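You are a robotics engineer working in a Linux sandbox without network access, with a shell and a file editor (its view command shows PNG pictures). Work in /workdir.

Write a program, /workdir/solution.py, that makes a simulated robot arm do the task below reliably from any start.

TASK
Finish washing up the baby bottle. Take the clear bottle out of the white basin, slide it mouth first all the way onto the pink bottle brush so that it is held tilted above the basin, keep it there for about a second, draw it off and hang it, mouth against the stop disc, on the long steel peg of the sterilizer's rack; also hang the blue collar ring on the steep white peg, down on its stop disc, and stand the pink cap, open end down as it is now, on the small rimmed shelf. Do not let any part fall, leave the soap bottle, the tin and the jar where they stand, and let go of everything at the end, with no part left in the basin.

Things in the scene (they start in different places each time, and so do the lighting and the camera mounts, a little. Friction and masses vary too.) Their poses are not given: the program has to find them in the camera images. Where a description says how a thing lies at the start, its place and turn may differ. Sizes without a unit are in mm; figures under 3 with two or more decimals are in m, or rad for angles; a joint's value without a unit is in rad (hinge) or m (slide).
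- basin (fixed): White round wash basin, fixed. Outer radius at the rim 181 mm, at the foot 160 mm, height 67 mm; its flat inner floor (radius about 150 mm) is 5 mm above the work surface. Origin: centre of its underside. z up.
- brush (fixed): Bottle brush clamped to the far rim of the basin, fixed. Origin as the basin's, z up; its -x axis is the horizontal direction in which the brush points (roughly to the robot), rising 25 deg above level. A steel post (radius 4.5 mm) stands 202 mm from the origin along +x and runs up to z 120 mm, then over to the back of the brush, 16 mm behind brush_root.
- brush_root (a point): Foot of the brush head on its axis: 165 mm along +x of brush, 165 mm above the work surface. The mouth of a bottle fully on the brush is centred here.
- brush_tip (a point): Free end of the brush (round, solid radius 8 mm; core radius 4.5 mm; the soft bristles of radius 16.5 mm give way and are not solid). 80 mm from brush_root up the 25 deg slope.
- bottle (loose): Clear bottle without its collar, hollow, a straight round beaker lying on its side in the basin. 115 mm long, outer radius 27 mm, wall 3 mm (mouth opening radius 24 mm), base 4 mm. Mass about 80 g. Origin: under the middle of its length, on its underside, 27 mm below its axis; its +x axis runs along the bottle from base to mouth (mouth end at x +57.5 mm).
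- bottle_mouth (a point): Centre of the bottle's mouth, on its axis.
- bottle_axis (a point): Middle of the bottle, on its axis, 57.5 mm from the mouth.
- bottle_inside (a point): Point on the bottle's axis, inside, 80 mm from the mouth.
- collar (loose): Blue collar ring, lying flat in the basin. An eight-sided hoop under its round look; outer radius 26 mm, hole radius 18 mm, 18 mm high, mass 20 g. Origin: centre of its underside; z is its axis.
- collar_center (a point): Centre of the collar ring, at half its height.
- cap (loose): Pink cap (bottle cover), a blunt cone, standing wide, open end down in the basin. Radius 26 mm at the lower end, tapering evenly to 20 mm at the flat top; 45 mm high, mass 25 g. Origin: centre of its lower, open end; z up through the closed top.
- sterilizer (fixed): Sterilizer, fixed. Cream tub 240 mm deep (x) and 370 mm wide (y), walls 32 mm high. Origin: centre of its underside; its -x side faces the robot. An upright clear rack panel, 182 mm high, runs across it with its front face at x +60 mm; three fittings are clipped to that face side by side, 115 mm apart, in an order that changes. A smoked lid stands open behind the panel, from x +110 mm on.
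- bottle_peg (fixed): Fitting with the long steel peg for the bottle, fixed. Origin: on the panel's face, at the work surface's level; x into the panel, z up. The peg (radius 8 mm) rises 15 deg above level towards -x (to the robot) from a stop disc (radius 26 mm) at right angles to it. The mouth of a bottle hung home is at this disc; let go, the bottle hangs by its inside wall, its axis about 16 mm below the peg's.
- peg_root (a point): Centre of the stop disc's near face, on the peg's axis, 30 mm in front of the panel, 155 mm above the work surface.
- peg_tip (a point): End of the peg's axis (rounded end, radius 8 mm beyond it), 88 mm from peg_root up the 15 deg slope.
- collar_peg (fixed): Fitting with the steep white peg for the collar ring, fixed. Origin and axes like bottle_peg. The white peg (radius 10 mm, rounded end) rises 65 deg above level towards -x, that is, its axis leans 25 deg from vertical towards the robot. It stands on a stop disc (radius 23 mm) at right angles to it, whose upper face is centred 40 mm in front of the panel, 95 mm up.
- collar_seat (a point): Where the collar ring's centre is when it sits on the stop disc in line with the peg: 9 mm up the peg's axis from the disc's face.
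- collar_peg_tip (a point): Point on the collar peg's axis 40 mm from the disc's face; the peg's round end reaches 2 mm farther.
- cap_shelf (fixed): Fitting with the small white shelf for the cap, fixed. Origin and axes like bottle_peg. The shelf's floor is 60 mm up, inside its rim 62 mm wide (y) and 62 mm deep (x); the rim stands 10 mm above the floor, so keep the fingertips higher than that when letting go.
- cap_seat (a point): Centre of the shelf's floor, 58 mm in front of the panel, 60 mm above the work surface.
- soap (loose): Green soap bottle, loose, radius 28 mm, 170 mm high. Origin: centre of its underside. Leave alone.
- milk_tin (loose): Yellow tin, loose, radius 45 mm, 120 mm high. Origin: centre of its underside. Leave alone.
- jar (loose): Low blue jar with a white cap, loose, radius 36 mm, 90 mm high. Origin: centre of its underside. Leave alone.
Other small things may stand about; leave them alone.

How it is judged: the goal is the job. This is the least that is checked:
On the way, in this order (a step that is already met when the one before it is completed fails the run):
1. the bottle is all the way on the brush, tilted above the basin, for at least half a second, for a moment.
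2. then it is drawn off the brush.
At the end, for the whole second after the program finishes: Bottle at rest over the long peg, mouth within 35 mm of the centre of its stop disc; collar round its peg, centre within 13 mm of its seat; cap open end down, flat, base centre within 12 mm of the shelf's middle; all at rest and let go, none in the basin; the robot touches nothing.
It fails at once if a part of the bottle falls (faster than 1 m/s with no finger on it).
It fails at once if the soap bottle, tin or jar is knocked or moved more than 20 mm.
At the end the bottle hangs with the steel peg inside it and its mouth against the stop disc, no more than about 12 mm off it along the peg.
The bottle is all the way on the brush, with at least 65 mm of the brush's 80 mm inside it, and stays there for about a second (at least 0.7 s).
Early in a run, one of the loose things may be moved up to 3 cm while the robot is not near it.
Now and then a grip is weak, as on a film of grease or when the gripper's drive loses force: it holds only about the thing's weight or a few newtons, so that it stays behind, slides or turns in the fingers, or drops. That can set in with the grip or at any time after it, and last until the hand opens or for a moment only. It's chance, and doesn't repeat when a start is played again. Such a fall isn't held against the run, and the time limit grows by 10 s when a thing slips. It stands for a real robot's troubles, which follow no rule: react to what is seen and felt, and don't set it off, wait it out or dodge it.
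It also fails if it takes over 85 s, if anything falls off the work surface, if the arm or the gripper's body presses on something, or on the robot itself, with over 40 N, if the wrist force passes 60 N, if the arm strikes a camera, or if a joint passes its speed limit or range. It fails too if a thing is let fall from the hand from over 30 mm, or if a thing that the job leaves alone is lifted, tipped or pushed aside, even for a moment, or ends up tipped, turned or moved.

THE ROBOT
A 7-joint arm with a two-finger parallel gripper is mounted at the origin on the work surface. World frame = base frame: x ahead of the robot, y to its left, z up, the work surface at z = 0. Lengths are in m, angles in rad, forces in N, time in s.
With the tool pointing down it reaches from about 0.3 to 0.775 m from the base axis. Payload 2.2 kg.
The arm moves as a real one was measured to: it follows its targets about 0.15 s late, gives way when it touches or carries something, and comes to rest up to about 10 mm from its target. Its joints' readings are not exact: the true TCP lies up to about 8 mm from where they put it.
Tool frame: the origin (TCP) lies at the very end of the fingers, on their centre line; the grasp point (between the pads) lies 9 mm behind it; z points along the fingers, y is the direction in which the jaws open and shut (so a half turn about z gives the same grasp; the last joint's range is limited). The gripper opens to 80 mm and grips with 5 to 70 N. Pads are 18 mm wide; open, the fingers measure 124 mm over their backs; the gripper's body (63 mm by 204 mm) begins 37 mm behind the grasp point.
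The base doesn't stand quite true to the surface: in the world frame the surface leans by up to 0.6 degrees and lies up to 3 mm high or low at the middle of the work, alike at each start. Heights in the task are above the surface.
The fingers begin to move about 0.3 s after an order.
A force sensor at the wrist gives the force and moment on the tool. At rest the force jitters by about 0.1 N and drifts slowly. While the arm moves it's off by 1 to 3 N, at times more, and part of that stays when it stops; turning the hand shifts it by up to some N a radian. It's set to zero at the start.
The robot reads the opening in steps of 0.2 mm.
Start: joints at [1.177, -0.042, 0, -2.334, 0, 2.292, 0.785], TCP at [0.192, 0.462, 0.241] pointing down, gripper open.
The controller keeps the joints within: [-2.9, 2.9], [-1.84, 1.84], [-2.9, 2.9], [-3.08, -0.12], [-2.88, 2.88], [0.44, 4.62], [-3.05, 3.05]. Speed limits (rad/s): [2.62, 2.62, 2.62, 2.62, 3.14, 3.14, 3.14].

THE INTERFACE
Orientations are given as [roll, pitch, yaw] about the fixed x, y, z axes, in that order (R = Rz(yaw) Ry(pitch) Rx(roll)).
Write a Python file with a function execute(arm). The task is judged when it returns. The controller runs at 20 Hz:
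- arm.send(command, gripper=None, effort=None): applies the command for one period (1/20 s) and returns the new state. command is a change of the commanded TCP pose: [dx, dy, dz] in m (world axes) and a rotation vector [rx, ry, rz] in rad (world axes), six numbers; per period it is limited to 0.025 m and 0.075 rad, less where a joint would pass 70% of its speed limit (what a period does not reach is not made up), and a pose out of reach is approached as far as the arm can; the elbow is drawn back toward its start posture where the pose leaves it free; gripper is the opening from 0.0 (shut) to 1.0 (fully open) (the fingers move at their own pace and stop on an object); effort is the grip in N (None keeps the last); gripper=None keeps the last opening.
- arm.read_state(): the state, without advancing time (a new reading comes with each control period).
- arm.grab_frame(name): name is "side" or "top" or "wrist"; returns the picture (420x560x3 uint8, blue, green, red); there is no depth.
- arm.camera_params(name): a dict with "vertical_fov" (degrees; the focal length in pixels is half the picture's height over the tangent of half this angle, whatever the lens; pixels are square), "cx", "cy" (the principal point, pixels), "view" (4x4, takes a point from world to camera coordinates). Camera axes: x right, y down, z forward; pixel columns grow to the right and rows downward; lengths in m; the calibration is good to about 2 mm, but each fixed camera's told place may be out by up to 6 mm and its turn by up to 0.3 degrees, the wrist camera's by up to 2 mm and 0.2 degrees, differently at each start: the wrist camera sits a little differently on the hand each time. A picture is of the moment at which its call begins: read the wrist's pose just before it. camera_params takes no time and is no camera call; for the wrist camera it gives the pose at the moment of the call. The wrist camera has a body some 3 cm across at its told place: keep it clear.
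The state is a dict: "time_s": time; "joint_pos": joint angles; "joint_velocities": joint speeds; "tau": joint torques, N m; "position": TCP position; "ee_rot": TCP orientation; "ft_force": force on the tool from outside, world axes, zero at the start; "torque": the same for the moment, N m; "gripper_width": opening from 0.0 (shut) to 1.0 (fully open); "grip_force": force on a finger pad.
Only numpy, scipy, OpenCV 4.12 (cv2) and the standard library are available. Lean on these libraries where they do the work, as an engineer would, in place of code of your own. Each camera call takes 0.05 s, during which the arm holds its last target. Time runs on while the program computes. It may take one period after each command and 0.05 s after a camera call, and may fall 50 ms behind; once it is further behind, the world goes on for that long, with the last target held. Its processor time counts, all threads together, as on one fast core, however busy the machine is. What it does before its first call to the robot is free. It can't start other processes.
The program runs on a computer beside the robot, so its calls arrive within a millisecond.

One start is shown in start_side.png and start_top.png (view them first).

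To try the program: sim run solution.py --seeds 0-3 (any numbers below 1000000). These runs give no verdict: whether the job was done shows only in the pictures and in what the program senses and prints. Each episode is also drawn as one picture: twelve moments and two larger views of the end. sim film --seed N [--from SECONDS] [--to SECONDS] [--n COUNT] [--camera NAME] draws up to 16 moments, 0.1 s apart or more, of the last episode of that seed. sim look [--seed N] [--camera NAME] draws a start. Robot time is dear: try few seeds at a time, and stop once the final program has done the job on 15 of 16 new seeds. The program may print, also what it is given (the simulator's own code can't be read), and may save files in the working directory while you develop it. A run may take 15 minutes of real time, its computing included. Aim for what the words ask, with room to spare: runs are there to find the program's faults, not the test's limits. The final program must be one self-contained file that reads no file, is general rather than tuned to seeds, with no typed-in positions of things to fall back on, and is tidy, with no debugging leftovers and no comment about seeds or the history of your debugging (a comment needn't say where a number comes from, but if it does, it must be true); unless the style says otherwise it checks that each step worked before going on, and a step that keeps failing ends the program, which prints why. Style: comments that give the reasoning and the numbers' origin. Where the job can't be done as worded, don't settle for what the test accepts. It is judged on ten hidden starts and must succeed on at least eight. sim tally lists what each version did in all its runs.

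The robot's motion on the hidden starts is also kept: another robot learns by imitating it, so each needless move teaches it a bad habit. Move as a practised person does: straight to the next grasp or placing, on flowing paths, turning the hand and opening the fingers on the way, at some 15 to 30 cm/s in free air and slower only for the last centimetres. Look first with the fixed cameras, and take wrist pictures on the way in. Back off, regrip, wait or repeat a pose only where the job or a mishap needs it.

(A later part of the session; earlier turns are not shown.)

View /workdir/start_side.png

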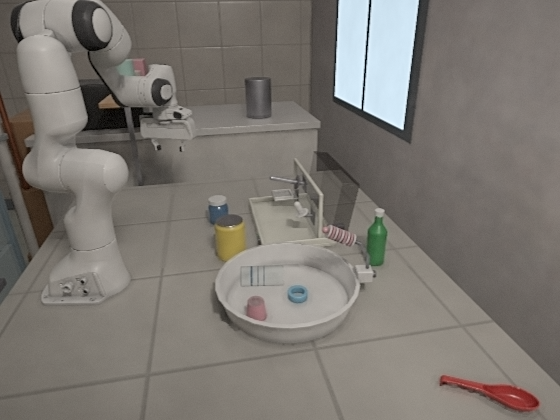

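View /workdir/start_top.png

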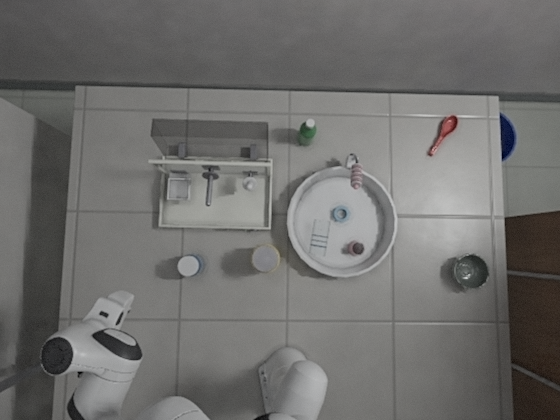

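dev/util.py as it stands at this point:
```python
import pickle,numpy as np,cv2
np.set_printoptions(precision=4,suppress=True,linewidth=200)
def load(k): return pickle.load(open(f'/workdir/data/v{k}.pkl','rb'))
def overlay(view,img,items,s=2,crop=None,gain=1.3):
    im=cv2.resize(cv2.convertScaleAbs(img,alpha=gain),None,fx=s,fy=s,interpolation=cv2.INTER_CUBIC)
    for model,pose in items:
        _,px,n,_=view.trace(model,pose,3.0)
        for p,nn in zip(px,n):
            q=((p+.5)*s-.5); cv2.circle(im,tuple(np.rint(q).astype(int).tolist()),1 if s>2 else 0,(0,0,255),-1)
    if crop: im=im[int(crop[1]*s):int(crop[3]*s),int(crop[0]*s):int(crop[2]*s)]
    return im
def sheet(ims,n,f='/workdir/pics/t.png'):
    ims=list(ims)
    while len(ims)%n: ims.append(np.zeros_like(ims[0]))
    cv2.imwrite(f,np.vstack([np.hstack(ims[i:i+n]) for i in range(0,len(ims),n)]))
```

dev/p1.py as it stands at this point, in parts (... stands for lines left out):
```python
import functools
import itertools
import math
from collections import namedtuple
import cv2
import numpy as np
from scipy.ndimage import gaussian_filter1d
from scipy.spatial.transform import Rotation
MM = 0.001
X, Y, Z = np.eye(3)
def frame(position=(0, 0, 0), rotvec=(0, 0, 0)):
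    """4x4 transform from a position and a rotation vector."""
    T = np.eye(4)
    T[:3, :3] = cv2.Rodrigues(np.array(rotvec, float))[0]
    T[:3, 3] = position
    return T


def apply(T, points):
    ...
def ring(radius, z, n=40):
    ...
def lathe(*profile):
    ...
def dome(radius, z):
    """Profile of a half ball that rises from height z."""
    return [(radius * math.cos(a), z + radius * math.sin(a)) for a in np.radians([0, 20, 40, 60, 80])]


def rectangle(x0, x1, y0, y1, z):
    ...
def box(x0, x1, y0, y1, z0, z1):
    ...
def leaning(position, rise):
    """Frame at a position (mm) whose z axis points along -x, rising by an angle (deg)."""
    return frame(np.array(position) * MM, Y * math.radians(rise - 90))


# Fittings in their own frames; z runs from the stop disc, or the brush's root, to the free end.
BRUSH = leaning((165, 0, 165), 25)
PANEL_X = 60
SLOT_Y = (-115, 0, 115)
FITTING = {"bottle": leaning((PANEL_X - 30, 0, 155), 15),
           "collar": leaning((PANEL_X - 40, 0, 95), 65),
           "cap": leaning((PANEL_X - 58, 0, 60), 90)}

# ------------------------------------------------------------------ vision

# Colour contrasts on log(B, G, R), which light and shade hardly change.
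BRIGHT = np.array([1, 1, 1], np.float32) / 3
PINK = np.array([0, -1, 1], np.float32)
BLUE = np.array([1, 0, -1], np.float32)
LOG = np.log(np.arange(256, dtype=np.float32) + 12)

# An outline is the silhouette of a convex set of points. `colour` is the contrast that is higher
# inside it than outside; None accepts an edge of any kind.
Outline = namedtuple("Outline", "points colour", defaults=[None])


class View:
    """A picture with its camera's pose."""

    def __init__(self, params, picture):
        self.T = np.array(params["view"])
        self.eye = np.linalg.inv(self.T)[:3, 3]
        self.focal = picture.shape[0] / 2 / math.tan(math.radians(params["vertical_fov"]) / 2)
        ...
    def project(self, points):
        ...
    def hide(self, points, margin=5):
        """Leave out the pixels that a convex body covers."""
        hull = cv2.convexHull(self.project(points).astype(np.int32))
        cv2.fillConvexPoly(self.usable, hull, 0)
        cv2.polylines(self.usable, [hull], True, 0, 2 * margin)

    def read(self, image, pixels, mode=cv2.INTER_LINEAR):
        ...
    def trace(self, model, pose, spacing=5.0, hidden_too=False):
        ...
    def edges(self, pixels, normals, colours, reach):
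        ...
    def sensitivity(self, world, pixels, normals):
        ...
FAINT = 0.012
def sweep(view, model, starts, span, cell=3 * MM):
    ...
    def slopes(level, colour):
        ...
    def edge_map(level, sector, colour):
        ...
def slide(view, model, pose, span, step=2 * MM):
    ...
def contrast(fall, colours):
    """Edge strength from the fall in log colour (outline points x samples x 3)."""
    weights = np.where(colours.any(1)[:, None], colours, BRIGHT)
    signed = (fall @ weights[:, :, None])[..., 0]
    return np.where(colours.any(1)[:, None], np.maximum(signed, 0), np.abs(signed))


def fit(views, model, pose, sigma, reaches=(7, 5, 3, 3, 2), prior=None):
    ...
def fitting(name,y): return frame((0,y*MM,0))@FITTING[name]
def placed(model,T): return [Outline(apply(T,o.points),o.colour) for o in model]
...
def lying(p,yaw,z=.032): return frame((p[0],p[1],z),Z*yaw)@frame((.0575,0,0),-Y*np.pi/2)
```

```bash
cd /workdir; cat > solution.py <<'E'
"""Wash a baby bottle on its brush and put bottle, collar and cap away on the sterilizer's rack.

The overhead camera finds everything by matching outline models to edges. The wrist camera refines
each pose on the way in; as its pose comes from the joint readings, their error drops out. Grasps
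and routes are picked for clearance against a model of the scene. Sizes in the tables are in mm and
come from the task's description unless marked as measured; all else is in m, rad, N and s.
"""
import functools
import itertools
import math
from collections import namedtuple

import cv2
import numpy as np
from scipy.ndimage import gaussian_filter1d
from scipy.spatial.transform import Rotation

MM = 0.001
DT = 0.05
X, Y, Z = np.eye(3)
inv = np.linalg.inv
norm = np.linalg.norm


class Mishap(Exception):
    """A step did not work; the part can be tried again."""


class GiveUp(Exception):
    """The job cannot go on."""


# ------------------------------------------------------------------------------------- geometry

def frame(position=(0, 0, 0), rotvec=(0, 0, 0)):
    """4x4 transform from a position and a rotation vector."""
    T = np.eye(4)
    T[:3, :3] = cv2.Rodrigues(np.array(rotvec, float))[0]
    T[:3, 3] = position
    return T


def apply(T, points):
    return points @ T[:3, :3].T + T[:3, 3]


def twist(a, b):
    """Shift and rotation vector, in world axes, that take pose a to pose b."""
    return np.r_[b[:3, 3] - a[:3, 3], Rotation.from_matrix(b[:3, :3] @ a[:3, :3].T).as_rotvec()]


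def moved(T, step):
    """Pose T after a shift and a turn about its own origin: the inverse of twist."""
    return frame(T[:3, 3] + step[:3], step[3:]) @ frame(-T[:3, 3]) @ T


def angle(a, b):
    return math.acos(np.clip(a @ b, -1, 1))


def ring(radius, z, n=40):
    a = np.arange(n) * 2 * np.pi / n
    return np.c_[radius * np.cos(a), radius * np.sin(a), np.full(n, z)] * MM


def lathe(*profile):
    """Points on a body of revolution about z, from (radius, z) pairs."""
    return np.vstack([ring(r, z) for r, z in profile])


def dome(radius, z):
    """Profile of a half ball that rises from height z."""
    return [(radius * math.cos(a), z + radius * math.sin(a)) for a in np.radians([0, 20, 40, 60, 80])]


def box(xs, ys, zs):
    return np.array(list(itertools.product(xs, ys, zs))) * MM


def leaning(position, rise):
    """Frame whose z axis points along -x, rising by an angle in degrees."""
    return frame(np.array(position) * MM, Y * math.radians(rise - 90))


# Every part has its origin in the middle of its open end and z along its axis; every fitting has
# its origin on its stop and z towards its free end. So a part is home where the two frames meet.
BRUSH = leaning((165, 0, 165), 25)
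FITTINGS = {"cap": leaning((2, 0, 60), 90), "collar": leaning((20, 0, 95), 65), "bottle": leaning((30, 0, 155), 15)}
SLOTS = (-115, 0, 115)
PROFILES = {"cap": [(26, 0), (20, 45)], "collar": [(26, 0), (26, 18)], "bottle": [(27, 0), (27, 115)],
            "tin": [(45, 0), (45, 120)], "jar": [(36, 0), (36, 90)], "soap": [(28, 0), (28, 170)]}
PARTS = ("cap", "collar", "bottle")
BYSTANDERS = ("soap", "tin", "jar")
BASIN_FLOOR = 5 * MM
PAD = 9 * MM                    # from the TCP back to the grasp point
FULL_OPENING = 80 * MM


# --------------------------------------------------------------------------------------- vision

# Contrasts in log(B, G, R); all but the first hardly change with light and shade.
BRIGHT, PINK, BLUE, YELLOW, GREEN, DARK_BLUE = np.float32(
    [[1 / 3, 1 / 3, 1 / 3], [0, -1, 1], [1, 0, -1], [-1, .5, .5], [-.5, 1, -.5], [.3, -.3, -1]])
LOG = np.log(np.arange(256, dtype=np.float32) + 12)     # the offset quiets noise in the dark
FAINT = 0.012                   # change of contrast per pixel that is just an edge

# The silhouette of a convex set of points; `colour` is the contrast that is higher inside it than
# outside, or None for a step in brightness either way. A model is a list of outlines.
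Outline = namedtuple("Outline", "points colour", defaults=[None])


def placed(model, T):
    return [Outline(apply(T, o.points), o.colour) for o in model]


# Rim widths, the rack's top bar and the bottle's three blue bands are measured from pictures.
BANDS = (53, 69, 85)
BASIN_LOOK = [Outline(ring(180, 67, 72), BRIGHT), Outline(ring(172, 67, 72), -BRIGHT)]
BRUSH_LOOK = placed([Outline(lathe(*dome(8, 80), *dome(-8, 80)), PINK),
                     Outline(lathe((16.5, 4), (16.5, 70)), PINK)], BRUSH)
TUB_LOOK = [Outline(box((-119, 119), (-184, 184), [31]), BRIGHT),
            Outline(box((-112, 112), (-177, 177), [31]), -BRIGHT),
            Outline(box((59, 70), (-180, 180), [183]), BRIGHT)]
FITTING_LOOKS = {
    "cap": [Outline(box((-31, 31), (-31, 31), [10]), -BRIGHT), Outline(box((-35, 35), (-35, 35), [10]), BRIGHT)],
    "collar": [Outline(lathe((10, 0), *dome(10, 32))), Outline(lathe((23, 0), (23, -4)))],
    "bottle": [Outline(lathe((8, 0), *dome(8, 88))), Outline(lathe((26, 0), (26, -4)))]}
BOTTLE_BODY = lathe(*PROFILES["bottle"])
LOOKS = {
    "cap": [Outline(lathe(*PROFILES["cap"]), PINK)],
    "collar": [Outline(lathe((25, 0), (26.3, 2), (26.3, 16), (25, 18)), BLUE)],
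    "bottle": [Outline(BOTTLE_BODY, -PINK), Outline(BOTTLE_BODY, -BRIGHT)]
              + [Outline(lathe((27, z - 0.7), (27, z + 0.7)), BLUE) for z in BANDS],
    "tin": [Outline(lathe((45, 0), (45, 117)), YELLOW), Outline(ring(42, 120), -YELLOW), Outline(ring(43, 120))],
    "jar": [Outline(lathe((36, 0), (36, 68)), BLUE), Outline(lathe((36, 0), (36, 68)), -PINK), Outline(ring(33, 90))],
    "soap": [Outline(lathe((28, 0), (28, 110), (11, 150)), GREEN)]}
# From the fixed cameras a band is a dark line, blurred to about 4 mm.
BOTTLE_FROM_AFAR = LOOKS["bottle"][:2] + [Outline(lathe((27, z - 2), (27, z + 2)), DARK_BLUE) for z in BANDS]


def contrast(fall, colours):
    """Edge strength from the fall in log colour (outline points x samples x 3)."""
    coloured = colours.any(1)[:, None]
    signed = (fall @ np.where(coloured, colours, BRIGHT)[:, :, None])[..., 0]
    return np.where(coloured, np.maximum(signed, 0), np.abs(signed))


class View:
    """A picture with its camera's pose."""

    def __init__(self, params, picture):
        self.T = np.array(params["view"])
        self.eye = inv(self.T)[:3, 3]
        self.focal = picture.shape[0] / 2 / math.tan(math.radians(params["vertical_fov"]) / 2)
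        self.centre = np.array([params["cx"], params["cy"]])
        self.log = cv2.GaussianBlur(cv2.LUT(picture, LOG), (0, 0), 0.8)
        self.usable = np.zeros(picture.shape[:2], np.uint8)
        self.usable[3:-3, 3:-3] = 1

    def project(self, points):
        c = apply(self.T, points)
        return c[..., :2] / np.maximum(c[..., 2:], 0.01) * self.focal + self.centre

    def hide(self, points, margin=3):
        """Leave out the pixels that a convex body covers."""
        hull = cv2.convexHull(self.project(points).astype(np.int32))
        cv2.fillConvexPoly(self.usable, hull, 0)
        cv2.polylines(self.usable, [hull], True, 0, 2 * margin)

    def colour_at(self, pixels):
        return cv2.remap(self.log, np.float32(pixels), None, cv2.INTER_LINEAR)

    def usable_at(self, pixels):
        return cv2.remap(self.usable, np.float32(pixels), None, cv2.INTER_NEAREST)

    def mean_contrast(self, points, colour):
        return float(np.mean(self.colour_at(self.project(points)[None]) @ colour))

    def trace(self, model, pose, spacing=5.0, hidden_too=False):
        """Points along a model's outlines: their places, pixels, outward normals and colours."""
        found = []
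        for points, colour in model:
            world = apply(pose, points)
            pixels = self.project(world)
            corners = cv2.convexHull(np.float32(pixels), returnPoints=False)[:, 0]
            corners = np.r_[corners, corners[0]]
            sides = np.diff(pixels[corners], axis=0)
            lengths = np.hypot(*sides.T) + 1e-9
            run = np.r_[0, np.cumsum(lengths)]
            n = int(np.clip(run[-1] / spacing, 12, 160))
            at = (np.arange(n) + 0.5) * run[-1] / n
            i = np.searchsorted(run, at) - 1
            share = ((at - run[i]) / lengths[i])[:, None]
            found.append(np.c_[world[corners[i]] * (1 - share) + world[corners[i + 1]] * share,
                               sides[i, ::-1] * (1, -1) / lengths[i, None],
                               np.tile(np.zeros(3) if colour is None else colour, (n, 1))])
        world, normals, colours = np.split(np.vstack(found), (3, 5), axis=1)
        pixels = self.project(world)
        seen = (self.usable_at(pixels[None])[0] > 0) | hidden_too
        return world[seen], pixels[seen], normals[seen], np.float32(colours[seen])

    def sensitivity(self, world, pixels, normals):
        """Pixels that each outline point moves along its normal per metre of shift in the world."""
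        off_axis = np.sum(normals * (pixels - self.centre), axis=1)
        return np.c_[normals * self.focal, -off_axis] @ self.T[:3, :3] / apply(self.T, world)[:, 2:]

    def sweep(self, model, starts, span, cell=3 * MM):
        """Wide search: the best level shift, within `span` in x and y, of the best starting pose.

        The picture is redrawn on a few level planes, where shifting the thing just shifts the
        plane's edge map, so the whole table is searched by adding array slices.
        """
        marks = []
        for pose in starts:
            world, pixels, normals, colours = self.trace(model, pose, 4.0, hidden_too=True)
            levels = np.rint(world[:, 2] / 0.03) * 0.03
            rays = world - self.eye
            flat = self.eye + rays * ((levels - self.eye[2]) / rays[:, 2])[:, None]
            outward = self.sensitivity(world, pixels, normals)
            sectors = np.rint(np.arctan2(outward[:, 1], outward[:, 0]) * 12 / np.pi) % 24
            marks.append((np.rint(flat[:, :2] / cell).astype(int), np.c_[levels, sectors, colours]))
        half = (np.array(span) / cell).astype(int)
        cells = np.vstack([m[0] for m in marks])
        low, high = cells.min(0) - half, cells.max(0) + half
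        nx, ny = 2 * half + 1
        grid = np.mgrid[low[0]:high[0] + 1, low[1]:high[1] + 1].transpose(1, 2, 0) * cell

        @functools.cache
        def slopes(level, colour):
            pixels = self.project(np.dstack([grid, np.full(grid.shape[:2], level)]))
            plane = self.colour_at(pixels) @ (np.float32(colour) if any(colour) else BRIGHT)
            return np.gradient(cv2.GaussianBlur(plane, (0, 0), 0.6)) * self.usable_at(pixels)[None]

        @functools.cache
        def edge_map(level, sector, *colour):
            gx, gy = slopes(level, colour)
            fall = -gx * math.cos(sector * np.pi / 12) - gy * math.sin(sector * np.pi / 12)
            fall = np.maximum(fall, 0) if any(colour) else np.abs(fall)
            return fall / (fall + 2 * FAINT)

        found = []
        for pose, (places, kinds) in zip(starts, marks):
            total = np.zeros((nx, ny), np.float32)
            for (i, j), kind in zip((places - half - low).tolist(), kinds.tolist()):
                total += edge_map(*kind)[i:i + nx, j:j + ny]
            shift = (np.unravel_index(total.argmax(), total.shape) - half) * cell
            found.append((frame((*shift, 0)) @ pose, total.max() / len(places)))
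        return max(found, key=lambda f: f[1])

    def slide(self, model, pose, span, step=2 * MM, axes=(X, Y)):
        """Near search: the shift along two axes at which the outlines meet the most edge."""
        world, _, normals, colours = self.trace(model, pose)
        if len(world) < 10:
            return pose, 0.0
        some = slice(None, None, len(world) // 80 + 1)
        world, normals, colours = world[some], normals[some], colours[some]
        n = round(span / step)
        shifts = np.mgrid[-n:n + 1, -n:n + 1].reshape(2, -1).T @ np.array(axes) * step
        camera = np.float32(apply(self.T, world))[:, None] + np.float32(shifts @ self.T[:3, :3].T)
        at = camera[..., :2] / camera[..., 2:] * np.float32(self.focal) + np.float32(self.centre)
        # Compare just inside with just outside, far enough apart to catch an edge between steps.
        gap = np.float32(normals * np.maximum(1, 0.6 * step * self.focal / camera[:, len(shifts) // 2, 2:]))[:, None]
        strength = contrast((self.colour_at(at - gap) - self.colour_at(at + gap)) / 2, colours) * self.usable_at(at)
        scores = np.mean(strength / (strength + 3 * FAINT), axis=0)
        return frame(shifts[scores.argmax()]) @ pose, scores.max()

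    def fit(self, model, pose, doubt, reaches=(9, 6, 4, 3, 2), about=None):
        """Robust least squares of the outlines onto the nearest edges, within `reaches` pixels.

        `doubt` is the starting pose's standard deviation in shift and turn, along the axes and
        about the origin of the frame `about`. Returns the pose and the share of outline on an edge.
        """
        about = frame(pose[:3, 3]) if about is None else about
        stiffness = 1 / (np.square(doubt) + 1e-12)
        total, start, support = np.zeros(6), pose, 0.0
        for reach in reaches:
            world, pixels, normals, colours = self.trace(model, pose)
            if len(world) < 12:
                return start, 0.0
            steps = np.arange(-reach - 2, reach + 3)
            at = pixels[:, None] + steps[:, None] * normals[:, None]
            profile = self.colour_at(at)
            strength = contrast((profile[:, :-2] - profile[:, 2:]) / 2, colours) * self.usable_at(at[:, 1:-1])
            left, mid, right, steps = strength[:, :-2], strength[:, 1:-1], strength[:, 2:], steps[2:-2]
            peaks = np.where((mid > left) & (mid >= right), mid, 0)
            best = np.arange(len(world)), np.argmax(peaks * np.exp(-(steps / reach) ** 2), axis=1)
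            bend = np.minimum(left[best] - 2 * mid[best] + right[best], -1e-6)
            miss = steps[best[1]] + np.clip((left[best] - right[best]) / (2 * bend), -0.5, 0.5)
            weight = np.clip(peaks[best] / (0.6 * FAINT) - 0.5, 0, 1)
            gain = self.sensitivity(world, pixels, normals) @ about[:3, :3]
            J = np.c_[gain, np.cross(apply(inv(about), world), gain)]
            step = np.zeros(6)
            for scale in (reach, reach / 2, reach / 3):
                # Neighbouring points err alike, so each counts as a fifth of a 1-pixel measurement.
                w = 0.2 * weight / (1 + ((miss - J @ step) / scale) ** 2) ** 2
                step = np.linalg.solve(J.T @ (w[:, None] * J) + np.diag(stiffness),
                                       J.T @ (w * miss) - stiffness * total)
            total += step
            pose = about @ frame(total[:3], total[3:]) @ inv(about) @ start
            support = np.mean(weight * (np.abs(miss - J @ step) < 2))
        return pose, support


# ---------------------------------------------------------------------------------------- scene

def beads(points, radius):
    return np.c_[points, np.full(len(points), radius * MM)]


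def rod(a, b, radius):
    return beads(np.linspace(a, b, int(math.dist(a, b) / 9) + 2) * MM, radius)


def shell(profile, bead=4):
    """Beads that fill out the surface of a cylinder or cone."""
    (r0, z0), (r1, z1) = profile
    zs = np.linspace(z0 + bead, z1 - bead, int((z1 - z0) / 14) + 2)
    return beads(np.vstack([ring(np.interp(z, (z0, z1), (r0, r1)) - bead, z, int(r0 * 0.6)) for z in zs]), bead)


def fence(x, y, z, radius):
    corners = [(-x, -y, z), (x, -y, z), (x, y, z), (-x, y, z)]
    return np.vstack([rod(corners[i - 1], corners[i], radius) for i in range(4)])


def put(T, spheres):
    return np.c_[apply(T, spheres[:, :3]), spheres[:, 3]]


# Obstacles are clouds of spheres (x, y, z, radius), whose distance to the hand's boxes is exact.
BASIN_SOLID = np.vstack([beads(ring(r, z, 110), 3) for r, z in ((175, 64), (178, 64), (169, 46), (161, 22))])
BRUSH_SOLID = np.vstack([put(BRUSH, rod((0, 0, 10), (0, 0, 62), 17)), put(BRUSH, rod((0, 0, -16), (0, 0, 80), 8)),
                         rod((202, 0, 120), (180, 0, 158), 5), rod((202, 0, 80), (202, 0, 120), 5),
                         rod((195, 0, 50), (195, 0, 65), 26)])
RACK_SOLID = np.vstack([fence(116, 181, 28, 4), rod((120, -185, 200), (120, 185, 200), 10)]
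                       + [rod((65, -178, z), (65, 178, z), 6) for z in (178, 155, 130, 100, 70)])
FITTING_SOLIDS = {"cap": fence(33, 33, 8, 2),
                  "collar": np.vstack([rod((0, 0, 0), (0, 0, 32), 10), beads(ring(21, -2, 16), 2)]),
                  "bottle": np.vstack([rod((0, 0, -25), (0, 0, 88), 8), beads(ring(24, -2, 24), 2)])}
SOLIDS = {name: shell(profile) for name, profile in PROFILES.items()}
for _name in BYSTANDERS:        # seen from afar only, and never to be touched
    SOLIDS[_name][:, 3] += 8 * MM

TABLE_MIDDLE, TABLE_SPAN = (0.55, 0, 0), (0.3, 0.55)    # the part of the table that the arm reaches


def lying_bottle(middle, heading, floor):
    return frame((middle[0], middle[1], floor + 27 * MM), Z * heading) @ leaning((57.5, 0, 0), 0)


def end_for_end(bottle):
    """The other pose of a bottle that shows the same three bands."""
    return bottle @ frame(Z * 2 * BANDS[1] * MM, X * np.pi)


def mouth_tint(view, bottle):
    """How much greener than its surroundings the picture is where the mouth end should be."""
    zs = (4, 8, 12, 16)
    inside = view.mean_contrast(apply(bottle, box([0], (-18, -9, 0, 9, 18), zs)), -PINK)
    return inside - view.mean_contrast(apply(bottle, box([0], (-38, 38), zs)), -PINK)


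class Scene:
    """Where everything is: poses by name, as the joint readings would put them."""

    def __init__(self, top, side):
        self.poses = {}
        self.find_rack(top)
        self.find_basin(top)
        self.from_above = {name: self.poses[name] for name in ("basin", "rack")}
        self.hide_brush(top)
        for name in PARTS:
            self.find_in_basin(name, top, side)
        for name in BYSTANDERS:
            self.poses[name], _ = top.sweep(LOOKS[name], [frame(TABLE_MIDDLE)], TABLE_SPAN)
            top.hide(self.body(name))

    def find_rack(self, top):
        starts = [frame(TABLE_MIDDLE, Z * a) for a in np.radians(np.arange(-36, 37, 2))]
        rack, score = top.sweep(TUB_LOOK, starts, TABLE_SPAN)
        if score < 0.3:
            raise GiveUp("the sterilizer is not in view")
        rack, _ = top.fit(TUB_LOOK, rack, (0.01, 0.01, 0.003, 0, 0, 0.05), (3, 2, 2))
        options = {(name, y): frame(Y * y * MM) @ FITTINGS[name] for name in PARTS for y in SLOTS}
        scores = {key: top.slide(FITTING_LOOKS[key[0]], rack @ T, 3 * MM, 1.5 * MM)[1] for key, T in options.items()}
        order = max(itertools.permutations(SLOTS), key=lambda ys: sum(scores[key] for key in zip(PARTS, ys)))
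        self.mounts = {name: options[name, y] for name, y in zip(PARTS, order)}
        self.rack_look = TUB_LOOK + [o for name in PARTS for o in placed(FITTING_LOOKS[name], self.mounts[name])]
        self.poses["rack"] = rack

    def find_basin(self, top):
        basin, score = top.sweep(BASIN_LOOK, [frame(TABLE_MIDDLE)], TABLE_SPAN)
        if score < 0.3:
            raise GiveUp("the basin is not in view")
        basin, _ = top.fit(BASIN_LOOK, basin, (0.01, 0.01, 0.003, 0, 0, 0), (3, 2, 2))
        axis = apply(BRUSH, box([0], [0], range(5, 81, 5)))
        turns = [basin @ frame(rotvec=Z * a) for a in np.radians(np.arange(-90, 90))]
        pink = [top.mean_contrast(apply(T, axis), PINK) for T in turns]
        self.poses["basin"] = turns[np.argmax(gaussian_filter1d(pink, 2))]

    def find_in_basin(self, name, top, side):
        middle = self.poses["basin"][:3, 3]
        if name == "bottle":
            starts = [lying_bottle(middle, a, middle[2] + BASIN_FLOOR) for a in np.radians(np.arange(0, 360, 5))]
            pose, score = top.sweep(BOTTLE_FROM_AFAR, starts, (0.12, 0.12))
            pose = max(pose, end_for_end(pose), key=lambda T: mouth_tint(top, T) + mouth_tint(side, T))
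        else:
            pose, score = top.sweep(LOOKS[name], [frame(middle + Z * BASIN_FLOOR)], (0.13, 0.13))
        if score < 0.15:
            raise GiveUp(f"the {name} is not in the basin")
        self.poses[name] = pose
        top.hide(self.body(name))

    def hide_brush(self, view):
        for outline in BRUSH_LOOK:
            view.hide(apply(self.poses["basin"], outline.points), 2)

    def body(self, name):
        return apply(self.poses[name], lathe(*PROFILES[name]))

    def fitting(self, name):
        return self.poses["rack"] @ self.mounts[name]

    def brush(self):
        return self.poses["basin"] @ BRUSH

    def correct(self, station, pose):
        """Move the basin or the rack to a better estimate, along with the things nearer to it."""
        change = pose @ inv(self.poses[station])
        for name in PARTS + BYSTANDERS:
            if self.station_at(self.poses[name]) == station:
                self.poses[name] = change @ self.poses[name]
        self.poses[station] = pose

    def station_at(self, pose):
        return min(("basin", "rack"), key=lambda s: norm((self.poses[s] - pose)[:2, 3]))

    def obstacles(self, without=(), poses=None):
        poses = self.poses | (poses or {})
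        clouds = {"basin": put(poses["basin"], BASIN_SOLID), "brush": put(poses["basin"], BRUSH_SOLID),
                  "rack": put(poses["rack"], RACK_SOLID)}
        clouds |= {name + " fitting": put(self.fitting(name), FITTING_SOLIDS[name]) for name in PARTS}
        clouds |= {name: put(poses[name], SOLIDS[name]) for name in SOLIDS}
        return np.vstack([cloud for name, cloud in clouds.items() if name not in without])


# ------------------------------------------------------------------------------------- planning

# Boxes in the tool frame: centre, half sizes, rounding. The wrist above the gripper is a Franka's.
HAND = np.array([[0, 0, -92, 31.5, 102, 46, 6], [0, 0, -200, 50, 50, 80, 35], [0, 45, -150, 28, 47, 20, 15],
                 [69.5, -19, -92.6, 18, 18, 18, 8]]) * MM
OPENING = 74 * MM               # 10 mm to spare on each side of a part
FINGERS = np.array([[0, side * 48, -23, 10, 11, 23, 4] for side in (-1, 1)]) * MM
FLIP = frame(rotvec=X * np.pi)
ROOMY = 6 * MM                  # a grasp or placing with this much clearance is good enough
TOO_TIGHT = -3 * MM             # the boxes overstate the rounded hand by more than this


def clearance(poses, spheres, held=None):
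    """Least distance from the hand, and the box of what it holds, to the spheres at each pose."""
    poses = np.float32(poses)
    boxes = np.vstack([HAND, FINGERS] + ([] if held is None else [held]))
    low, high = poses[:, :3, 3].min(0) - 0.17, poses[:, :3, 3].max(0) + (0.17, 0.17, 0.3)
    spheres = np.float32(spheres[np.all((spheres[:, :3] > low) & (spheres[:, :3] < high), axis=1)])
    axes = poses[:, :3, :3].transpose(2, 0, 1)
    local = axes @ spheres[:, :3].T - np.sum(axes * poses[:, :3, 3], axis=2)[..., None]
    least = np.full(len(poses), 0.05)
    for b in np.float32(boxes):
        out = np.maximum(np.abs(local - b[:3, None, None]) - (b[3:6, None, None] - b[6]), 0)
        distance = np.sqrt(np.einsum("anm,anm->nm", out, out)) - spheres[:, 3] - b[6]
        least = np.minimum(least, distance.min(1, initial=1))
    return least


def floor_clearance(poses, floor):
    corners = np.vstack([box((-9, 9), (-50, 50), [0]), box((-28, 28), (-100, 100), [-46]), box([85], [-19], [-80])])
    return (poses[:, 2, :3] @ corners.T).min(1) + poses[:, 2, 3] - floor


def box_round(name, held):
    points = apply(held, lathe(*PROFILES[name]))
    return np.r_[(points.max(0) + points.min(0)) / 2, np.ptp(points, axis=0) / 2, 8 * MM]


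def coordinates(poses):
    """Tool poses as x, y, z, a tilt from straight down (two numbers) and a spin about the vertical.

    The spin is unwrapped about the middle of the last joint's range, so that a straight line
    between two such poses turns the hand the way round that the joint allows.
    """
    poses = np.asarray(poses)
    x, y, z, w = np.moveaxis(Rotation.from_matrix((poses @ FLIP)[..., :3, :3]).as_quat(), -1, 0)
    spin = 2 * np.arctan2(z, w)
    tilt = np.stack([x * w - y * z, y * w + x * z], -1)
    tilt *= (2 * np.arctan2(np.hypot(x, y), np.hypot(z, w)) / (norm(tilt, axis=-1) + 1e-12))[..., None]
    middle = np.arctan2(poses[..., 1, 3], poses[..., 0, 3]) + np.pi / 4
    spin = middle + (spin - middle + np.pi) % (2 * np.pi) - np.pi
    return np.concatenate([poses[..., :3, 3], tilt, spin[..., None]], -1)


def transforms(path):
    path = np.atleast_2d(path)
    T = np.tile(np.eye(4), (len(path), 1, 1))
    turn = Rotation.from_rotvec(path[:, 3:] * (1, 1, 0)) * Rotation.from_rotvec(path[:, 3:] * Z)
    T[:, :3, :3], T[:, :3, 3] = turn.as_matrix(), path[:, :3]
    return T @ FLIP


def reachable(poses):
    """Whether the elbow (0.72 m when straight) and the last joint (+-3.05) keep off their limits."""
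    down = poses[:, :3, 2]
    to_wrist = poses[:, :3, 3] - 0.219 * down - 0.333 * Z
    along = np.sum(to_wrist * down, axis=1)
    stretch = np.hypot(along, norm(to_wrist - along[:, None] * down, axis=1) - 0.088)
    last_joint = np.arctan2(poses[:, 1, 3], poses[:, 0, 3]) + np.pi / 4 - coordinates(poses)[:, 5]
    return (stretch > 0.25) & (stretch < 0.695) & (np.abs(last_joint) < 2.6)


def crowding(gap):
    """Cost of a clearance: 10 when touching, 1 at 9 mm. A radian of turning the hand costs 0.5."""
    return 10 * np.exp(-np.maximum(gap, -0.02) / (4 * MM))


# How each part is held and put down.
#   heights: places along its axis for the grasp point, best first (the bottle's centre of mass is
#            near 64; the collar is taken high, to keep the fingertips off the floor)
#   leans:   degrees between the fingers and its axis;  shorts: stop this short of the axis
#   slack:   degrees it may be askew on its fitting;    lead_in: straight way in, along the fitting
#   seat:    where its origin ends up in the fitting's frame (the bottle hangs by its wall)
Handling = namedtuple("Handling", "force heights leans shorts slack lead_in seat")
HANDLING = {"cap": Handling(20, (33, 38), range(-30, 31, 6), [0], 3.5, 28, (0, 0, 0)),
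            "collar": Handling(25, (14, 17), range(-15, 16, 5), [0], 6, 58, (0, 0, 0)),
            "bottle": Handling(40, (64, 54, 76), (-100, -90, -80, 80, 90, 100), (0, 4), 0, 120, (-13, 0, 0))}
Plan = namedtuple("Plan", "cost gap hold turn")


def holds(name):
    """Ways to hold a part: the tool's pose in the part's frame, and a cost."""
    how = HANDLING[name]
    for (rank, height), lean, short in itertools.product(enumerate(how.heights), how.leans, how.shorts):
        askew = abs(lean) - 90 * (name == "bottle")
        hold = frame(Z * height * MM, -Y * math.radians(lean)) @ FLIP @ frame(Z * (PAD - short * MM))
        yield hold, 0.5 * rank + 0.1 * short + (askew / (30 if name == "cap" else 12)) ** 2


@functools.cache
def seatings(name):
    """Poses in which a part may be set on its fitting, in the fitting's frame, and their costs."""
    how = HANDLING[name]
    slack = math.radians(how.slack)
    skews = sorted({(roll * slack, pitch * slack) for roll in (-1, 0, 1) for pitch in (0, -1)})
    spins = (0, 180) if name == "bottle" else (0, -12, 12, 180, 168, 192)
    options = list(itertools.product(skews, spins))
    return (np.array([frame(np.array(how.seat) * MM, (*skew, 0)) @ frame(rotvec=Z * math.radians(spin))
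                      for skew, spin in options]),
            np.array([0.4 * np.count_nonzero(skew) + 0.1 * (spin % 180 != 0) for skew, spin in options]))


def choose_seating(scene, name, hold, spheres):
    """The best way to put down a part held so: cost, clearance and pose in the fitting's frame."""
    seats, costs = seatings(name)
    poses = scene.fitting(name) @ seats @ hold
    fine = reachable(poses) & (poses[:, 2, 2] < -0.3) & (poses[:, :3, 2] @ scene.poses["rack"][:3, 0] > -0.5)
    if not fine.any():
        return np.inf, -np.inf, None
    seats, costs, poses = seats[fine], costs[fine], poses[fine]
    gaps = clearance(poses, spheres)
    best = np.argmin(costs + crowding(gaps))
    return costs[best] + crowding(gaps[best]), gaps[best], seats[best]


def lift_clearance(scene, name, poses, spheres):
    """Clearance at each grasp and on the way straight up from it."""
    gaps = np.minimum(clearance(poses, spheres), clearance(frame(Z * 0.04) @ poses, spheres))
    # The floor's height is known better than anything else, so less room is needed there.
    return np.minimum(gaps, floor_clearance(poses, scene.body(name)[:, 2].min()) + 6 * MM)


def choose_grasp(scene, name, spin_now, others=None):
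    """The cheapest grasp of a part, counting room at both ends of its way and the hand's turning."""
    spheres = scene.obstacles([name], others)
    at_fitting = scene.obstacles([name, name + " fitting"], others)
    turns = np.array([frame(rotvec=Z * a) for a in np.radians(np.arange(0, 360, 7.5))])
    options = []
    for hold, cost in holds(name):
        picks = scene.poses[name] @ turns @ hold
        fine = (picks[:, 2, 2] < -0.75) & (np.abs(picks[:, 2, 1]) < 0.15) & reachable(picks)
        if not fine.any():
            continue
        seat_cost, seat_gap, seat = choose_seating(scene, name, hold, at_fitting)
        if seat is None or name == "bottle" and not reachable((scene.brush() @ seat @ hold)[None])[0]:
            continue
        spins = coordinates(picks[fine])[:, 5]
        turning = np.abs(spins - spin_now) + np.abs(spins - coordinates(scene.fitting(name) @ seat @ hold)[5])
        costs = cost + seat_cost + 0.5 * turning + 5 * np.abs(picks[fine, 2, 1])
        options += [Plan(c, seat_gap, hold, turn) for c, turn in zip(costs, turns[fine])]
    # Clearance is the dear part: work it out in batches, cheapest first, while one might still win.
    options.sort(key=lambda plan: plan.cost)
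    best = Plan(np.inf, -np.inf, None, None)
    while options and options[0].cost < best.cost:
        batch, options = options[:60], options[60:]
        gaps = lift_clearance(scene, name, np.array([scene.poses[name] @ p.turn @ p.hold for p in batch]), spheres)
        best = min([best] + [p._replace(cost=p.cost + crowding(g), gap=min(p.gap, g)) for p, g in zip(batch, gaps)],
                   key=lambda plan: plan.cost)
    return best


def choose_order(scene, spin_now):
    """Cap, collar, bottle if there is room: a hung bottle is in the hand's way at the next fitting."""
    @functools.cache
    def gap(name, done):
        home = {n: scene.fitting(n) @ frame(np.array(HANDLING[n].seat) * MM) for n in done}
        return choose_grasp(scene, name, spin_now, home).gap

    def room(order):
        return min(gap(name, frozenset(order[:i])) for i, name in enumerate(order))

    return PARTS if room(PARTS) >= ROOMY else max(itertools.permutations(PARTS), key=lambda o: round(room(o), 3))


FREE, NEAR, SLOW, TOUCH = 0.27, 0.14, 0.07, 0.025       # speeds, m/s
TURN_SPEED = 1.1                # rad/s; the controller allows 1.5
BLEND = 2.4                     # periods (one sigma) over which corners and speeds are rounded


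def trajectory(start, legs):
    """One pose per period along straight legs (end pose, speed), and the period each leg ends in."""
    pad = round(2.5 * BLEND)
    knots, times = [start], [pad]
    for end, speed in legs:
        change = end - knots[-1]
        times.append(times[-1] + max(norm(change[:3]) / speed, norm(change[3:]) / TURN_SPEED, 1e-3) / DT)
        knots.append(end)
    ticks = np.arange(math.ceil(times[-1]) + pad + 1)
    path = np.stack([np.interp(ticks, times, column) for column in np.transpose(knots)], 1)
    return gaussian_filter1d(path, BLEND, axis=0, mode="nearest", radius=pad), [round(t) for t in times[1:]]


def shifted(point, shift):
    return point + np.r_[shift, 0, 0, 0]


def roomiest(routes, spheres, held=None):
    """Of some routes (lists of poses, from one start), the best for its length and clearance."""
    def length(route):
        return norm(np.diff(route, axis=0)[:, :3], axis=1).sum()

    best, least = None, np.inf
    for route in sorted(routes, key=length):
        if 10 * length(route) > least:
            break
        samples = np.vstack([np.linspace(a, b, int(norm((b - a)[:3]) / 0.025 + norm((b - a)[3:]) / 0.2) + 2)[1:]
                             for a, b in zip(route, route[1:])])
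        # In free air the arm strays by a centimetre, so a route wants three times a grasp's room.
        cost = 10 * length(route) + crowding(clearance(transforms(samples), spheres, held) / 3).max()
        if cost < least:
            best, least = route, cost
    return best


def crossing(start, end, spheres, held=None):
    """Legs from one hovering pose to another: straight, or arched up and in over what is between."""
    routes = [[start, end]]
    inward = -np.r_[(start + end)[:2], 0] / norm((start + end)[:2])
    for rise, pull in itertools.product((0, 0.03, 0.06, 0.1), (0, 0.05)):
        vias = [shifted(start + share * (end - start), pull * inward) for share in (0.25, 0.75)]
        for via in vias:
            via[2] = max(start[2], end[2]) + rise
        routes.append([start, *vias, end])
    return [(point, FREE) for point in roomiest(routes, spheres, held)[1:]]


def way_up(scene, point, spheres, held=None):
    """Two poses over a grasp: straight above it, then at hovering height, out from under the brush."""
    above = shifted(point, Z * 0.045)
    routes = [[above, shifted(point, Z * 0.125 - scene.poses["basin"][:3, 0] * back)] for back in (0, 0.03, 0.06, 0.09)]
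    return roomiest(routes, spheres, held)


def way_out(scene, point, spheres, held=None):
    """A hovering pose in front of the rack, above a pose at a fitting and away from the steel peg."""
    rack = scene.poses["rack"][:3, :3]
    rise = max(0.03, 0.21 - point[2])
    return roomiest([[point, shifted(point, rack @ (-0.04, side, rise))] for side in (0, -0.025, 0.025)],
                    spheres, held)[1]


# --------------------------------------------------------------------------------------- motion

# Franka's modified Denavit-Hartenberg table: a, d, alpha.
LINKS = [frame(rotvec=X * alpha * np.pi / 2) @ frame((a, 0, d)) for a, d, alpha in
         ((0, .333, 0), (0, 0, -1), (0, .316, 1), (.0825, 0, 1), (-.0825, .384, -1), (0, 0, 1), (.088, 0, 1))]
# How far each joint trails its target, fitted to logged moves: per speed, per acceleration, friction.
LAG = np.array([0.14, 0.20, 0.11, 0.21, 0.13, 0.22, 0.16])
INERTIA = np.array([0.009, 0.020, 0.009, 0.016, 0.003, 0.007, 0.007])
FRICTION = np.array([0.001, 0.010, 0.001, 0.007, 0.027, 0.009, 0.027])
BUMP = 14.0                     # N: well above the sensor's error in motion, well below the limits
CONTACT = 3.5                   # N: felt during a slow approach


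def jacobian(joints, tcp):
    T, columns = np.eye(4), []
    for link, q in zip(LINKS, joints):
        T = T @ link @ frame(rotvec=Z * q)
        columns.append(np.r_[np.cross(T[:3, 2], tcp - T[:3, 3]), T[:3, 2]])
    return np.transpose(columns)


class Pilot:
    """Keeps the tool on a timed path: leads the joints by their lag and trims off what is left."""

    def __init__(self, arm):
        self.arm = arm
        self.state = arm.read_state()
        self.sent = self.pose()
        self.trim = np.zeros(6)
        self.path, self.index = coordinates(self.sent)[None], 0
        self.rest_force = np.zeros(3)
        self.order = {}
        self.held_width = None

    def pose(self):
        return frame(self.state["position"], Rotation.from_euler("xyz", self.state["ee_rot"]).as_rotvec())

    def width(self):
        return self.state["gripper_width"] * FULL_OPENING

    def force(self):
        return self.state["ft_force"] - self.rest_force

    def here(self):
        return self.path[self.index]

    def fingers(self, opening, force=None):
        self.order = {"gripper": opening / FULL_OPENING, "effort": force}
        self.held_width = None

    def start(self, legs):
        self.path, marks = trajectory(self.here(), legs)
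        self.index = 0
        self.state = self.arm.read_state()
        return marks

    def steer(self, change, by):
        """Bend the rest of the path by a change of pose that is complete at period `by`."""
        periods = max(by - self.index, 6, norm(change[:3]) / (0.08 * DT))
        short = math.ceil(self.index + periods + 1 - len(self.path))
        self.path = np.vstack([self.path] + [self.path[-1]] * max(short, 0))
        u = np.clip((np.arange(len(self.path)) - self.index) / periods, 0, 1)
        self.path += np.outer(u * u * (3 - 2 * u), change)

    def halt(self):
        """End the path where the tool is, or where it can brake to."""
        speed = self.path[min(self.index + 1, len(self.path) - 1)] - self.here()
        braking = int(min(norm(speed[:3]) / DT / 0.04, 6))
        steps = [speed * (1 - k / braking) for k in range(1, braking)]
        self.path = np.cumsum([self.here() + self.off_path(), *steps], axis=0)
        self.index = 0

    def off_path(self):
        return np.r_[self.state["position"] - self.here()[:3], 0, 0, 0]

    def tick(self):
        """One control period. Raises Mishap on a bump or when the held part is gone."""
        late = self.arm.read_state()["time_s"] - self.state["time_s"] > DT / 2
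        error = twist(self.pose(), transforms(self.here())[0])
        last = len(self.path) - 1
        self.index = min(self.index + 1 + late, last)
        before, now, after = transforms(self.path[np.clip(self.index + np.arange(-1, 2), 0, last)])
        back, ahead = twist(before, now), twist(now, after)
        J = jacobian(self.state["joint_pos"], self.state["position"])
        solve = J.T @ inv(J @ J.T + 1e-3 * np.eye(6))
        speed, acceleration = solve @ (ahead + back) / (2 * DT), solve @ (ahead - back) / DT ** 2
        lead = J @ (LAG * speed + INERTIA * acceleration + FRICTION * np.tanh(speed / 0.03))
        if self.index == last:
            lead[:] = 0
        limit = np.repeat((0.02, 0.08), 3)
        self.trim = np.clip(self.trim + 2.5 * DT * error, -limit, limit)
        step = twist(self.sent, moved(now, lead + self.trim + 0.3 * error))
        step /= max(1, norm(step[:3]) / 0.025, norm(step[3:]) / 0.075)
        self.sent = moved(self.sent, step)
        self.state = self.arm.send(step, **self.order)
        self.order = {}
        # The sensor's zero wanders as the hand turns; follow it over a second or so.
        if norm(self.force()) < CONTACT:
            self.rest_force += 0.06 * self.force()
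        if self.held_width is not None and self.width() < self.held_width - 10 * MM:
            self.held_width = None
            raise Mishap("it slipped out of the fingers")

    def run(self, until=None, feel=None):
        """Follow the path to a period, or its end. With `feel`, stop at a push against that way."""
        while self.index < (len(self.path) - 1 if until is None else min(until, len(self.path) - 1)):
            self.tick()
            if feel is not None and -self.force() @ feel > CONTACT:
                self.halt()
                return True
            if norm(self.force()) > BUMP:
                raise Mishap("the hand bumped into something")
        return False

    def wait(self, seconds, done=lambda: False):
        for _ in range(round(seconds / DT)):
            if done():
                break
            self.tick()

    def view(self, camera):
        """A picture; a wrist picture has the fingers masked and carries the tool's pose."""
        params, state = self.arm.camera_params(camera), self.arm.read_state()
        view = View(params, self.arm.grab_frame(camera))
        if camera == "wrist":
            view.tool = frame(state["position"], Rotation.from_euler("xyz", state["ee_rot"]).as_rotvec())
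            gap = state["gripper_width"] * 40
            for side in (-1, 1):
                finger = np.vstack([box((-11, 11), (side * (gap - 1), side * (gap + 16)), (1, -18)),
                                    box((-13, 13), (side * gap, side * (gap + 26)), (-35, -50))])
                view.hide(apply(view.tool, finger), 5)
        return view


# ------------------------------------------------------------------------------------------ job

ATTEMPTS = 4


class Job:
    def __init__(self, arm):
        self.pilot = Pilot(arm)
        self.scene = Scene(self.pilot.view("top"), self.pilot.view("side"))
        self.leaving = []       # legs that take the hand clear of its last place; the next move starts with them
        self.held = None        # the held part's pose in the tool frame
        self.placed = None      # the part just let go, to be checked as the hand leaves it

    def say(self, text):
        print(f"{self.pilot.state['time_s']:5.1f} s  {text}")

    def run(self):
        for name in choose_order(self.scene, self.pilot.here()[5]):
            self.pick(name)
            if name == "bottle":
                self.wash()
            self.place(name)
        self.pilot.start(self.leaving)
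        self.pilot.run()
        self.check_placed()

    def set_off(self, hover, legs, spheres, held=None):
        """Start one flowing move: away from here, across to `hover` and on along `legs`.

        Returns the periods at which it has left, reaches `hover` and ends each leg.
        """
        start = self.leaving[-1][0] if self.leaving else self.pilot.here()
        marks = self.pilot.start(self.leaving + crossing(start, hover, spheres, held) + legs)
        left = marks[0] if self.leaving else 0
        self.leaving = []
        return left, *marks[-len(legs) - 1:]

    def pick(self, name):
        pilot, scene = self.pilot, self.scene
        plan = choose_grasp(scene, name, pilot.here()[5])
        if plan.gap < TOO_TIGHT:
            raise GiveUp(f"no room to take the {name} to its place")

        def grasp():
            return coordinates(scene.poses[name] @ plan.turn @ plan.hold)

        spheres = scene.obstacles([name])
        above, hover = way_up(scene, grasp(), spheres)
        left, at_hover, at_above, _ = self.set_off(hover, [(above, NEAR), (grasp(), SLOW)], scene.obstacles())
        self.say(f"{name}: plan gap {plan.gap / MM:.1f} cost {plan.cost:.1f} grasp {grasp().round(3)} hold {plan.hold[:3, 3].round(3)}")
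        pilot.fingers(OPENING)
        if self.placed:
            pilot.run(left + 2)
            self.check_placed()
        pilot.run(at_hover - 2)
        self.survey_basin(name)
        pilot.steer(grasp() - pilot.path[-1], at_above)
        pilot.run(at_above - 2)
        self.refine(pilot.view("wrist"), name, 8 * MM)
        pilot.steer(grasp() - pilot.path[-1], len(pilot.path) - 4)
        pilot.run(len(pilot.path) - 7, feel=None)
        pilot.fingers(0, HANDLING[name].force)
        pilot.run()
        self.held = inv(pilot.pose()) @ scene.poses[name] @ plan.turn
        pilot.wait(1.5, lambda: pilot.state["grip_force"] > 0.7 * HANDLING[name].force)
        self.say(f"gripped {pilot.width() / MM:.1f} {pilot.state['grip_force']:.1f} off {pilot.off_path()[:3] / MM}")
        self.held = inv(pilot.pose()) @ scene.poses[name] @ plan.turn
        if not 38 * MM < pilot.width() < 60 * MM:
            raise Mishap("the fingers missed it")
        pilot.held_width = pilot.width()
        above, hover = way_up(scene, pilot.here(), spheres, box_round(name, self.held))
        self.leaving = [(above, NEAR), (hover, FREE)]

    def survey_basin(self, name):
        """Refine the basin and the parts in it from one wrist picture, a little in each period."""
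        pilot, scene = self.pilot, self.scene
        view = pilot.view("wrist")
        basin, _ = view.slide(BASIN_LOOK, scene.poses["basin"], 22 * MM)
        basin, support = view.fit(BASIN_LOOK, basin, (0.005, 0.005, 0.003, 0, 0, 0))
        self.say(f"basin {support:.2f} {(basin - scene.poses['basin'])[:3, 3] / MM}")
        if support > 0.3:
            scene.correct("basin", basin)
        if not self.refine(view, name, 45 * MM):
            raise Mishap("it is not where it was")
        for other in PARTS:
            if other != name and scene.station_at(scene.poses[other]) == "basin":
                pilot.tick()
                self.refine(view, other, 36 * MM)

    def refine(self, view, name, span):
        pose, _ = view.slide(LOOKS[name], self.scene.poses[name], span, 3 * MM)
        pose, support = view.fit(LOOKS[name], pose, (0.01, 0.01, 0.004, 0, 0, 0.15 * (name == "bottle")),
                                 (14, 9, 6, 4, 3, 2), frame(apply(pose, lathe(*PROFILES[name])).mean(0)))
        self.say(f"  refine {name} {support:.2f} {(pose - self.scene.poses[name])[:3, 3] / MM} z {pose[2, 3] / MM:.1f}")
        if support > 0.45:
            self.scene.poses[name] = pose
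        return support > 0.45

    def look_in_hand(self, view, name):
        """Measure how the part sits between the fingers, and mask it in the picture."""
        pads = view.tool @ frame(-Z * PAD)
        pose, support = view.fit(LOOKS[name], view.tool @ self.held, (0.003, 0.002, 0.002, 0.01, 0.04, 0.01),
                                 (16, 10, 6, 4, 3), pads)
        held = inv(view.tool) @ pose
        self.say(f"  in hand {name} {support:.2f} {twist(self.held, held) / MM}")
        if support > 0.35:
            self.held = held
        view.hide(apply(view.tool @ self.held, lathe(*PROFILES[name])), 8)

    def wash(self):
        pilot, scene = self.pilot, self.scene
        spin = frame(rotvec=Z * np.pi * (self.held[2, 0] > 0))

        def at_depth(mouth):
            return coordinates(scene.brush() @ frame(Z * mouth * MM) @ spin @ inv(self.held))

        self.leaving = self.leaving[:1]
        left, at_tip, _, _ = self.set_off(at_depth(125), [(at_depth(20), NEAR), (at_depth(-3), SLOW)],
                                          scene.obstacles(["bottle"]), box_round("bottle", self.held))
        pilot.run(left + 2)
        self.look_in_hand(pilot.view("wrist"), "bottle")
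        pilot.steer(at_depth(-3) - pilot.path[-1], at_tip)
        pilot.run(at_tip + 2)
        self.look_in_hand(pilot.view("wrist"), "bottle")
        pilot.run(at_tip + 11)
        self.look_in_hand(pilot.view("wrist"), "bottle")
        pilot.run()
        self.look_in_hand(pilot.view("wrist"), "bottle")
        pilot.view("side")
        pilot.wait(0.5)
        self.say("washed")
        self.leaving = [(at_depth(120), NEAR)]

    def place(self, name):
        pilot, scene, how = self.pilot, self.scene, HANDLING[name]
        spheres = scene.obstacles([name])
        _, gap, seat = choose_seating(scene, name, inv(self.held), scene.obstacles([name, name + " fitting"]))
        if gap < TOO_TIGHT:
            raise Mishap("it sits too far askew in the fingers")
        self.say(f"{name}: seat gap {gap / MM:.1f} {Rotation.from_matrix(seat[:3, :3]).as_rotvec().round(2)}")

        def off_seat(distance):
            rise = -how.seat[0] * distance / how.lead_in
            return coordinates(scene.fitting(name) @ frame(np.array((rise, 0, distance)) * MM) @ seat @ inv(self.held))

        held = box_round(name, self.held)
        lined_up = off_seat(how.lead_in)
        hover = off_seat(how.lead_in + 15) if name == "bottle" else way_out(scene, lined_up, spheres, held)
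        legs = [(lined_up, NEAR), (off_seat(7), NEAR if name == "bottle" else SLOW), (off_seat(-7), TOUCH)]
        left, at_hover, at_lined_up, at_near, _ = self.set_off(hover, legs, spheres, held)
        for look_at, done_by in ((left + 2, at_hover), (at_hover - 2, at_lined_up), (at_lined_up - 1, at_near)):
            pilot.run(look_at)
            view = pilot.view("wrist")
            self.look_in_hand(view, name)
            if look_at > left + 2 and name != "bottle":
                self.refine_rack(view)
            pilot.steer(off_seat(-7) - pilot.path[-1], done_by)
        pilot.run(at_lined_up + 4)
        touched = pilot.run(feel=-scene.fitting(name)[:3, 2])
        short = (inv(scene.fitting(name)) @ pilot.pose() @ self.held)[:3, 3]
        self.say(f"touched {touched} at {short / MM} force {pilot.force()}")
        scene.poses[name] = pilot.pose() @ self.held
        width = pilot.width()
        pilot.fingers(OPENING)
        pilot.wait(1.5, lambda: pilot.width() > width + 8 * MM)
        self.held, self.placed = None, name
        clear = shifted(pilot.here(), -pilot.pose()[:3, 2] * 0.05)
        self.leaving = [(clear, NEAR), (way_out(scene, clear, scene.obstacles()), FREE)]
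        self.say("let go")

    def refine_rack(self, view):
        scene = self.scene
        rack, _ = view.slide(scene.rack_look, scene.poses["rack"], 18 * MM)
        rack, support = view.fit(scene.rack_look, rack, (0.01, 0.01, 0.01, 0.01, 0.01, 0.02), (12, 9, 6, 4, 3, 2))
        self.say(f"  rack {support:.2f} {twist(scene.poses['rack'], rack) / MM}")
        if support > 0.4:
            scene.correct("rack", rack)

    def check_placed(self):
        name, self.placed = self.placed, None
        view = self.pilot.view("wrist")
        pose, support = view.fit(LOOKS[name], self.scene.poses[name], (0.004, 0.004, 0.004, 0.1, 0.1, 0.1), (16, 10, 6, 4, 3))
        off = inv(self.scene.fitting(name)) @ pose
        self.say(f"placed {name} {support:.2f} {off[:3, 3] / MM} tilt {angle(off[:3, 2], Z):.2f}")


def execute(arm):
    np.set_printoptions(precision=1, suppress=True)
    try:
        Job(arm).run()
    except (GiveUp, Mishap) as reason:
        print(f"Stopped: {reason}.")
E
cat > dev/off.py <<'E'
import sys;sys.path.insert(0,'/workdir')
from solution import *
from util import *
import time
ims=[]
for k in range(28):
    d=load(k);t=time.time()
    top=View(d['top'][0],d['top'][1][0]);side=View(d['side'][0],d['side'][1][0])
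    sc=Scene(top,side);t1=time.time()
    o=choose_order(sc,1.177);t2=time.time()
    b=sc.poses['bottle']
    print(k,'t %.2f %.2f'%(t1-t,t2-t1),o,'tint',np.round([mouth_tint(v,b)-mouth_tint(v,end_for_end(b)) for v in(top,side)],3),-b[:2,2])
    top.usable[:]=1
    ims.append(overlay(top,d['top'][1][0],[(BASIN_LOOK+BRUSH_LOOK,sc.poses['basin'])]+[(LOOKS[n][:1],sc.poses[n]) for n in LOOKS],2.2,(170,110,430,295)))
    spin=1.177
    for n in o:
        p=choose_grasp(sc,n,spin);pk=sc.poses[n]@p.turn@p.hold
        c,g,seat=choose_seating(sc,n,p.hold,sc.obstacles([n,n+' fitting']))
        pl=coordinates(sc.fitting(n)@seat@p.hold);spin=pl[5]
        print('    %-7s cost %.1f pick gap %.1f place gap %.1f'%(n,p.cost,lift_clearance(sc,n,pk[None],sc.obstacles([n]))[0]/MM,g/MM),coordinates(pk).round(2),pl[3:].round(2),(p.hold[:3,3]/MM).round())
        sc.poses[n]=sc.fitting(n)@seat
sheet(ims,4)
E
python3 dev/off.py
```

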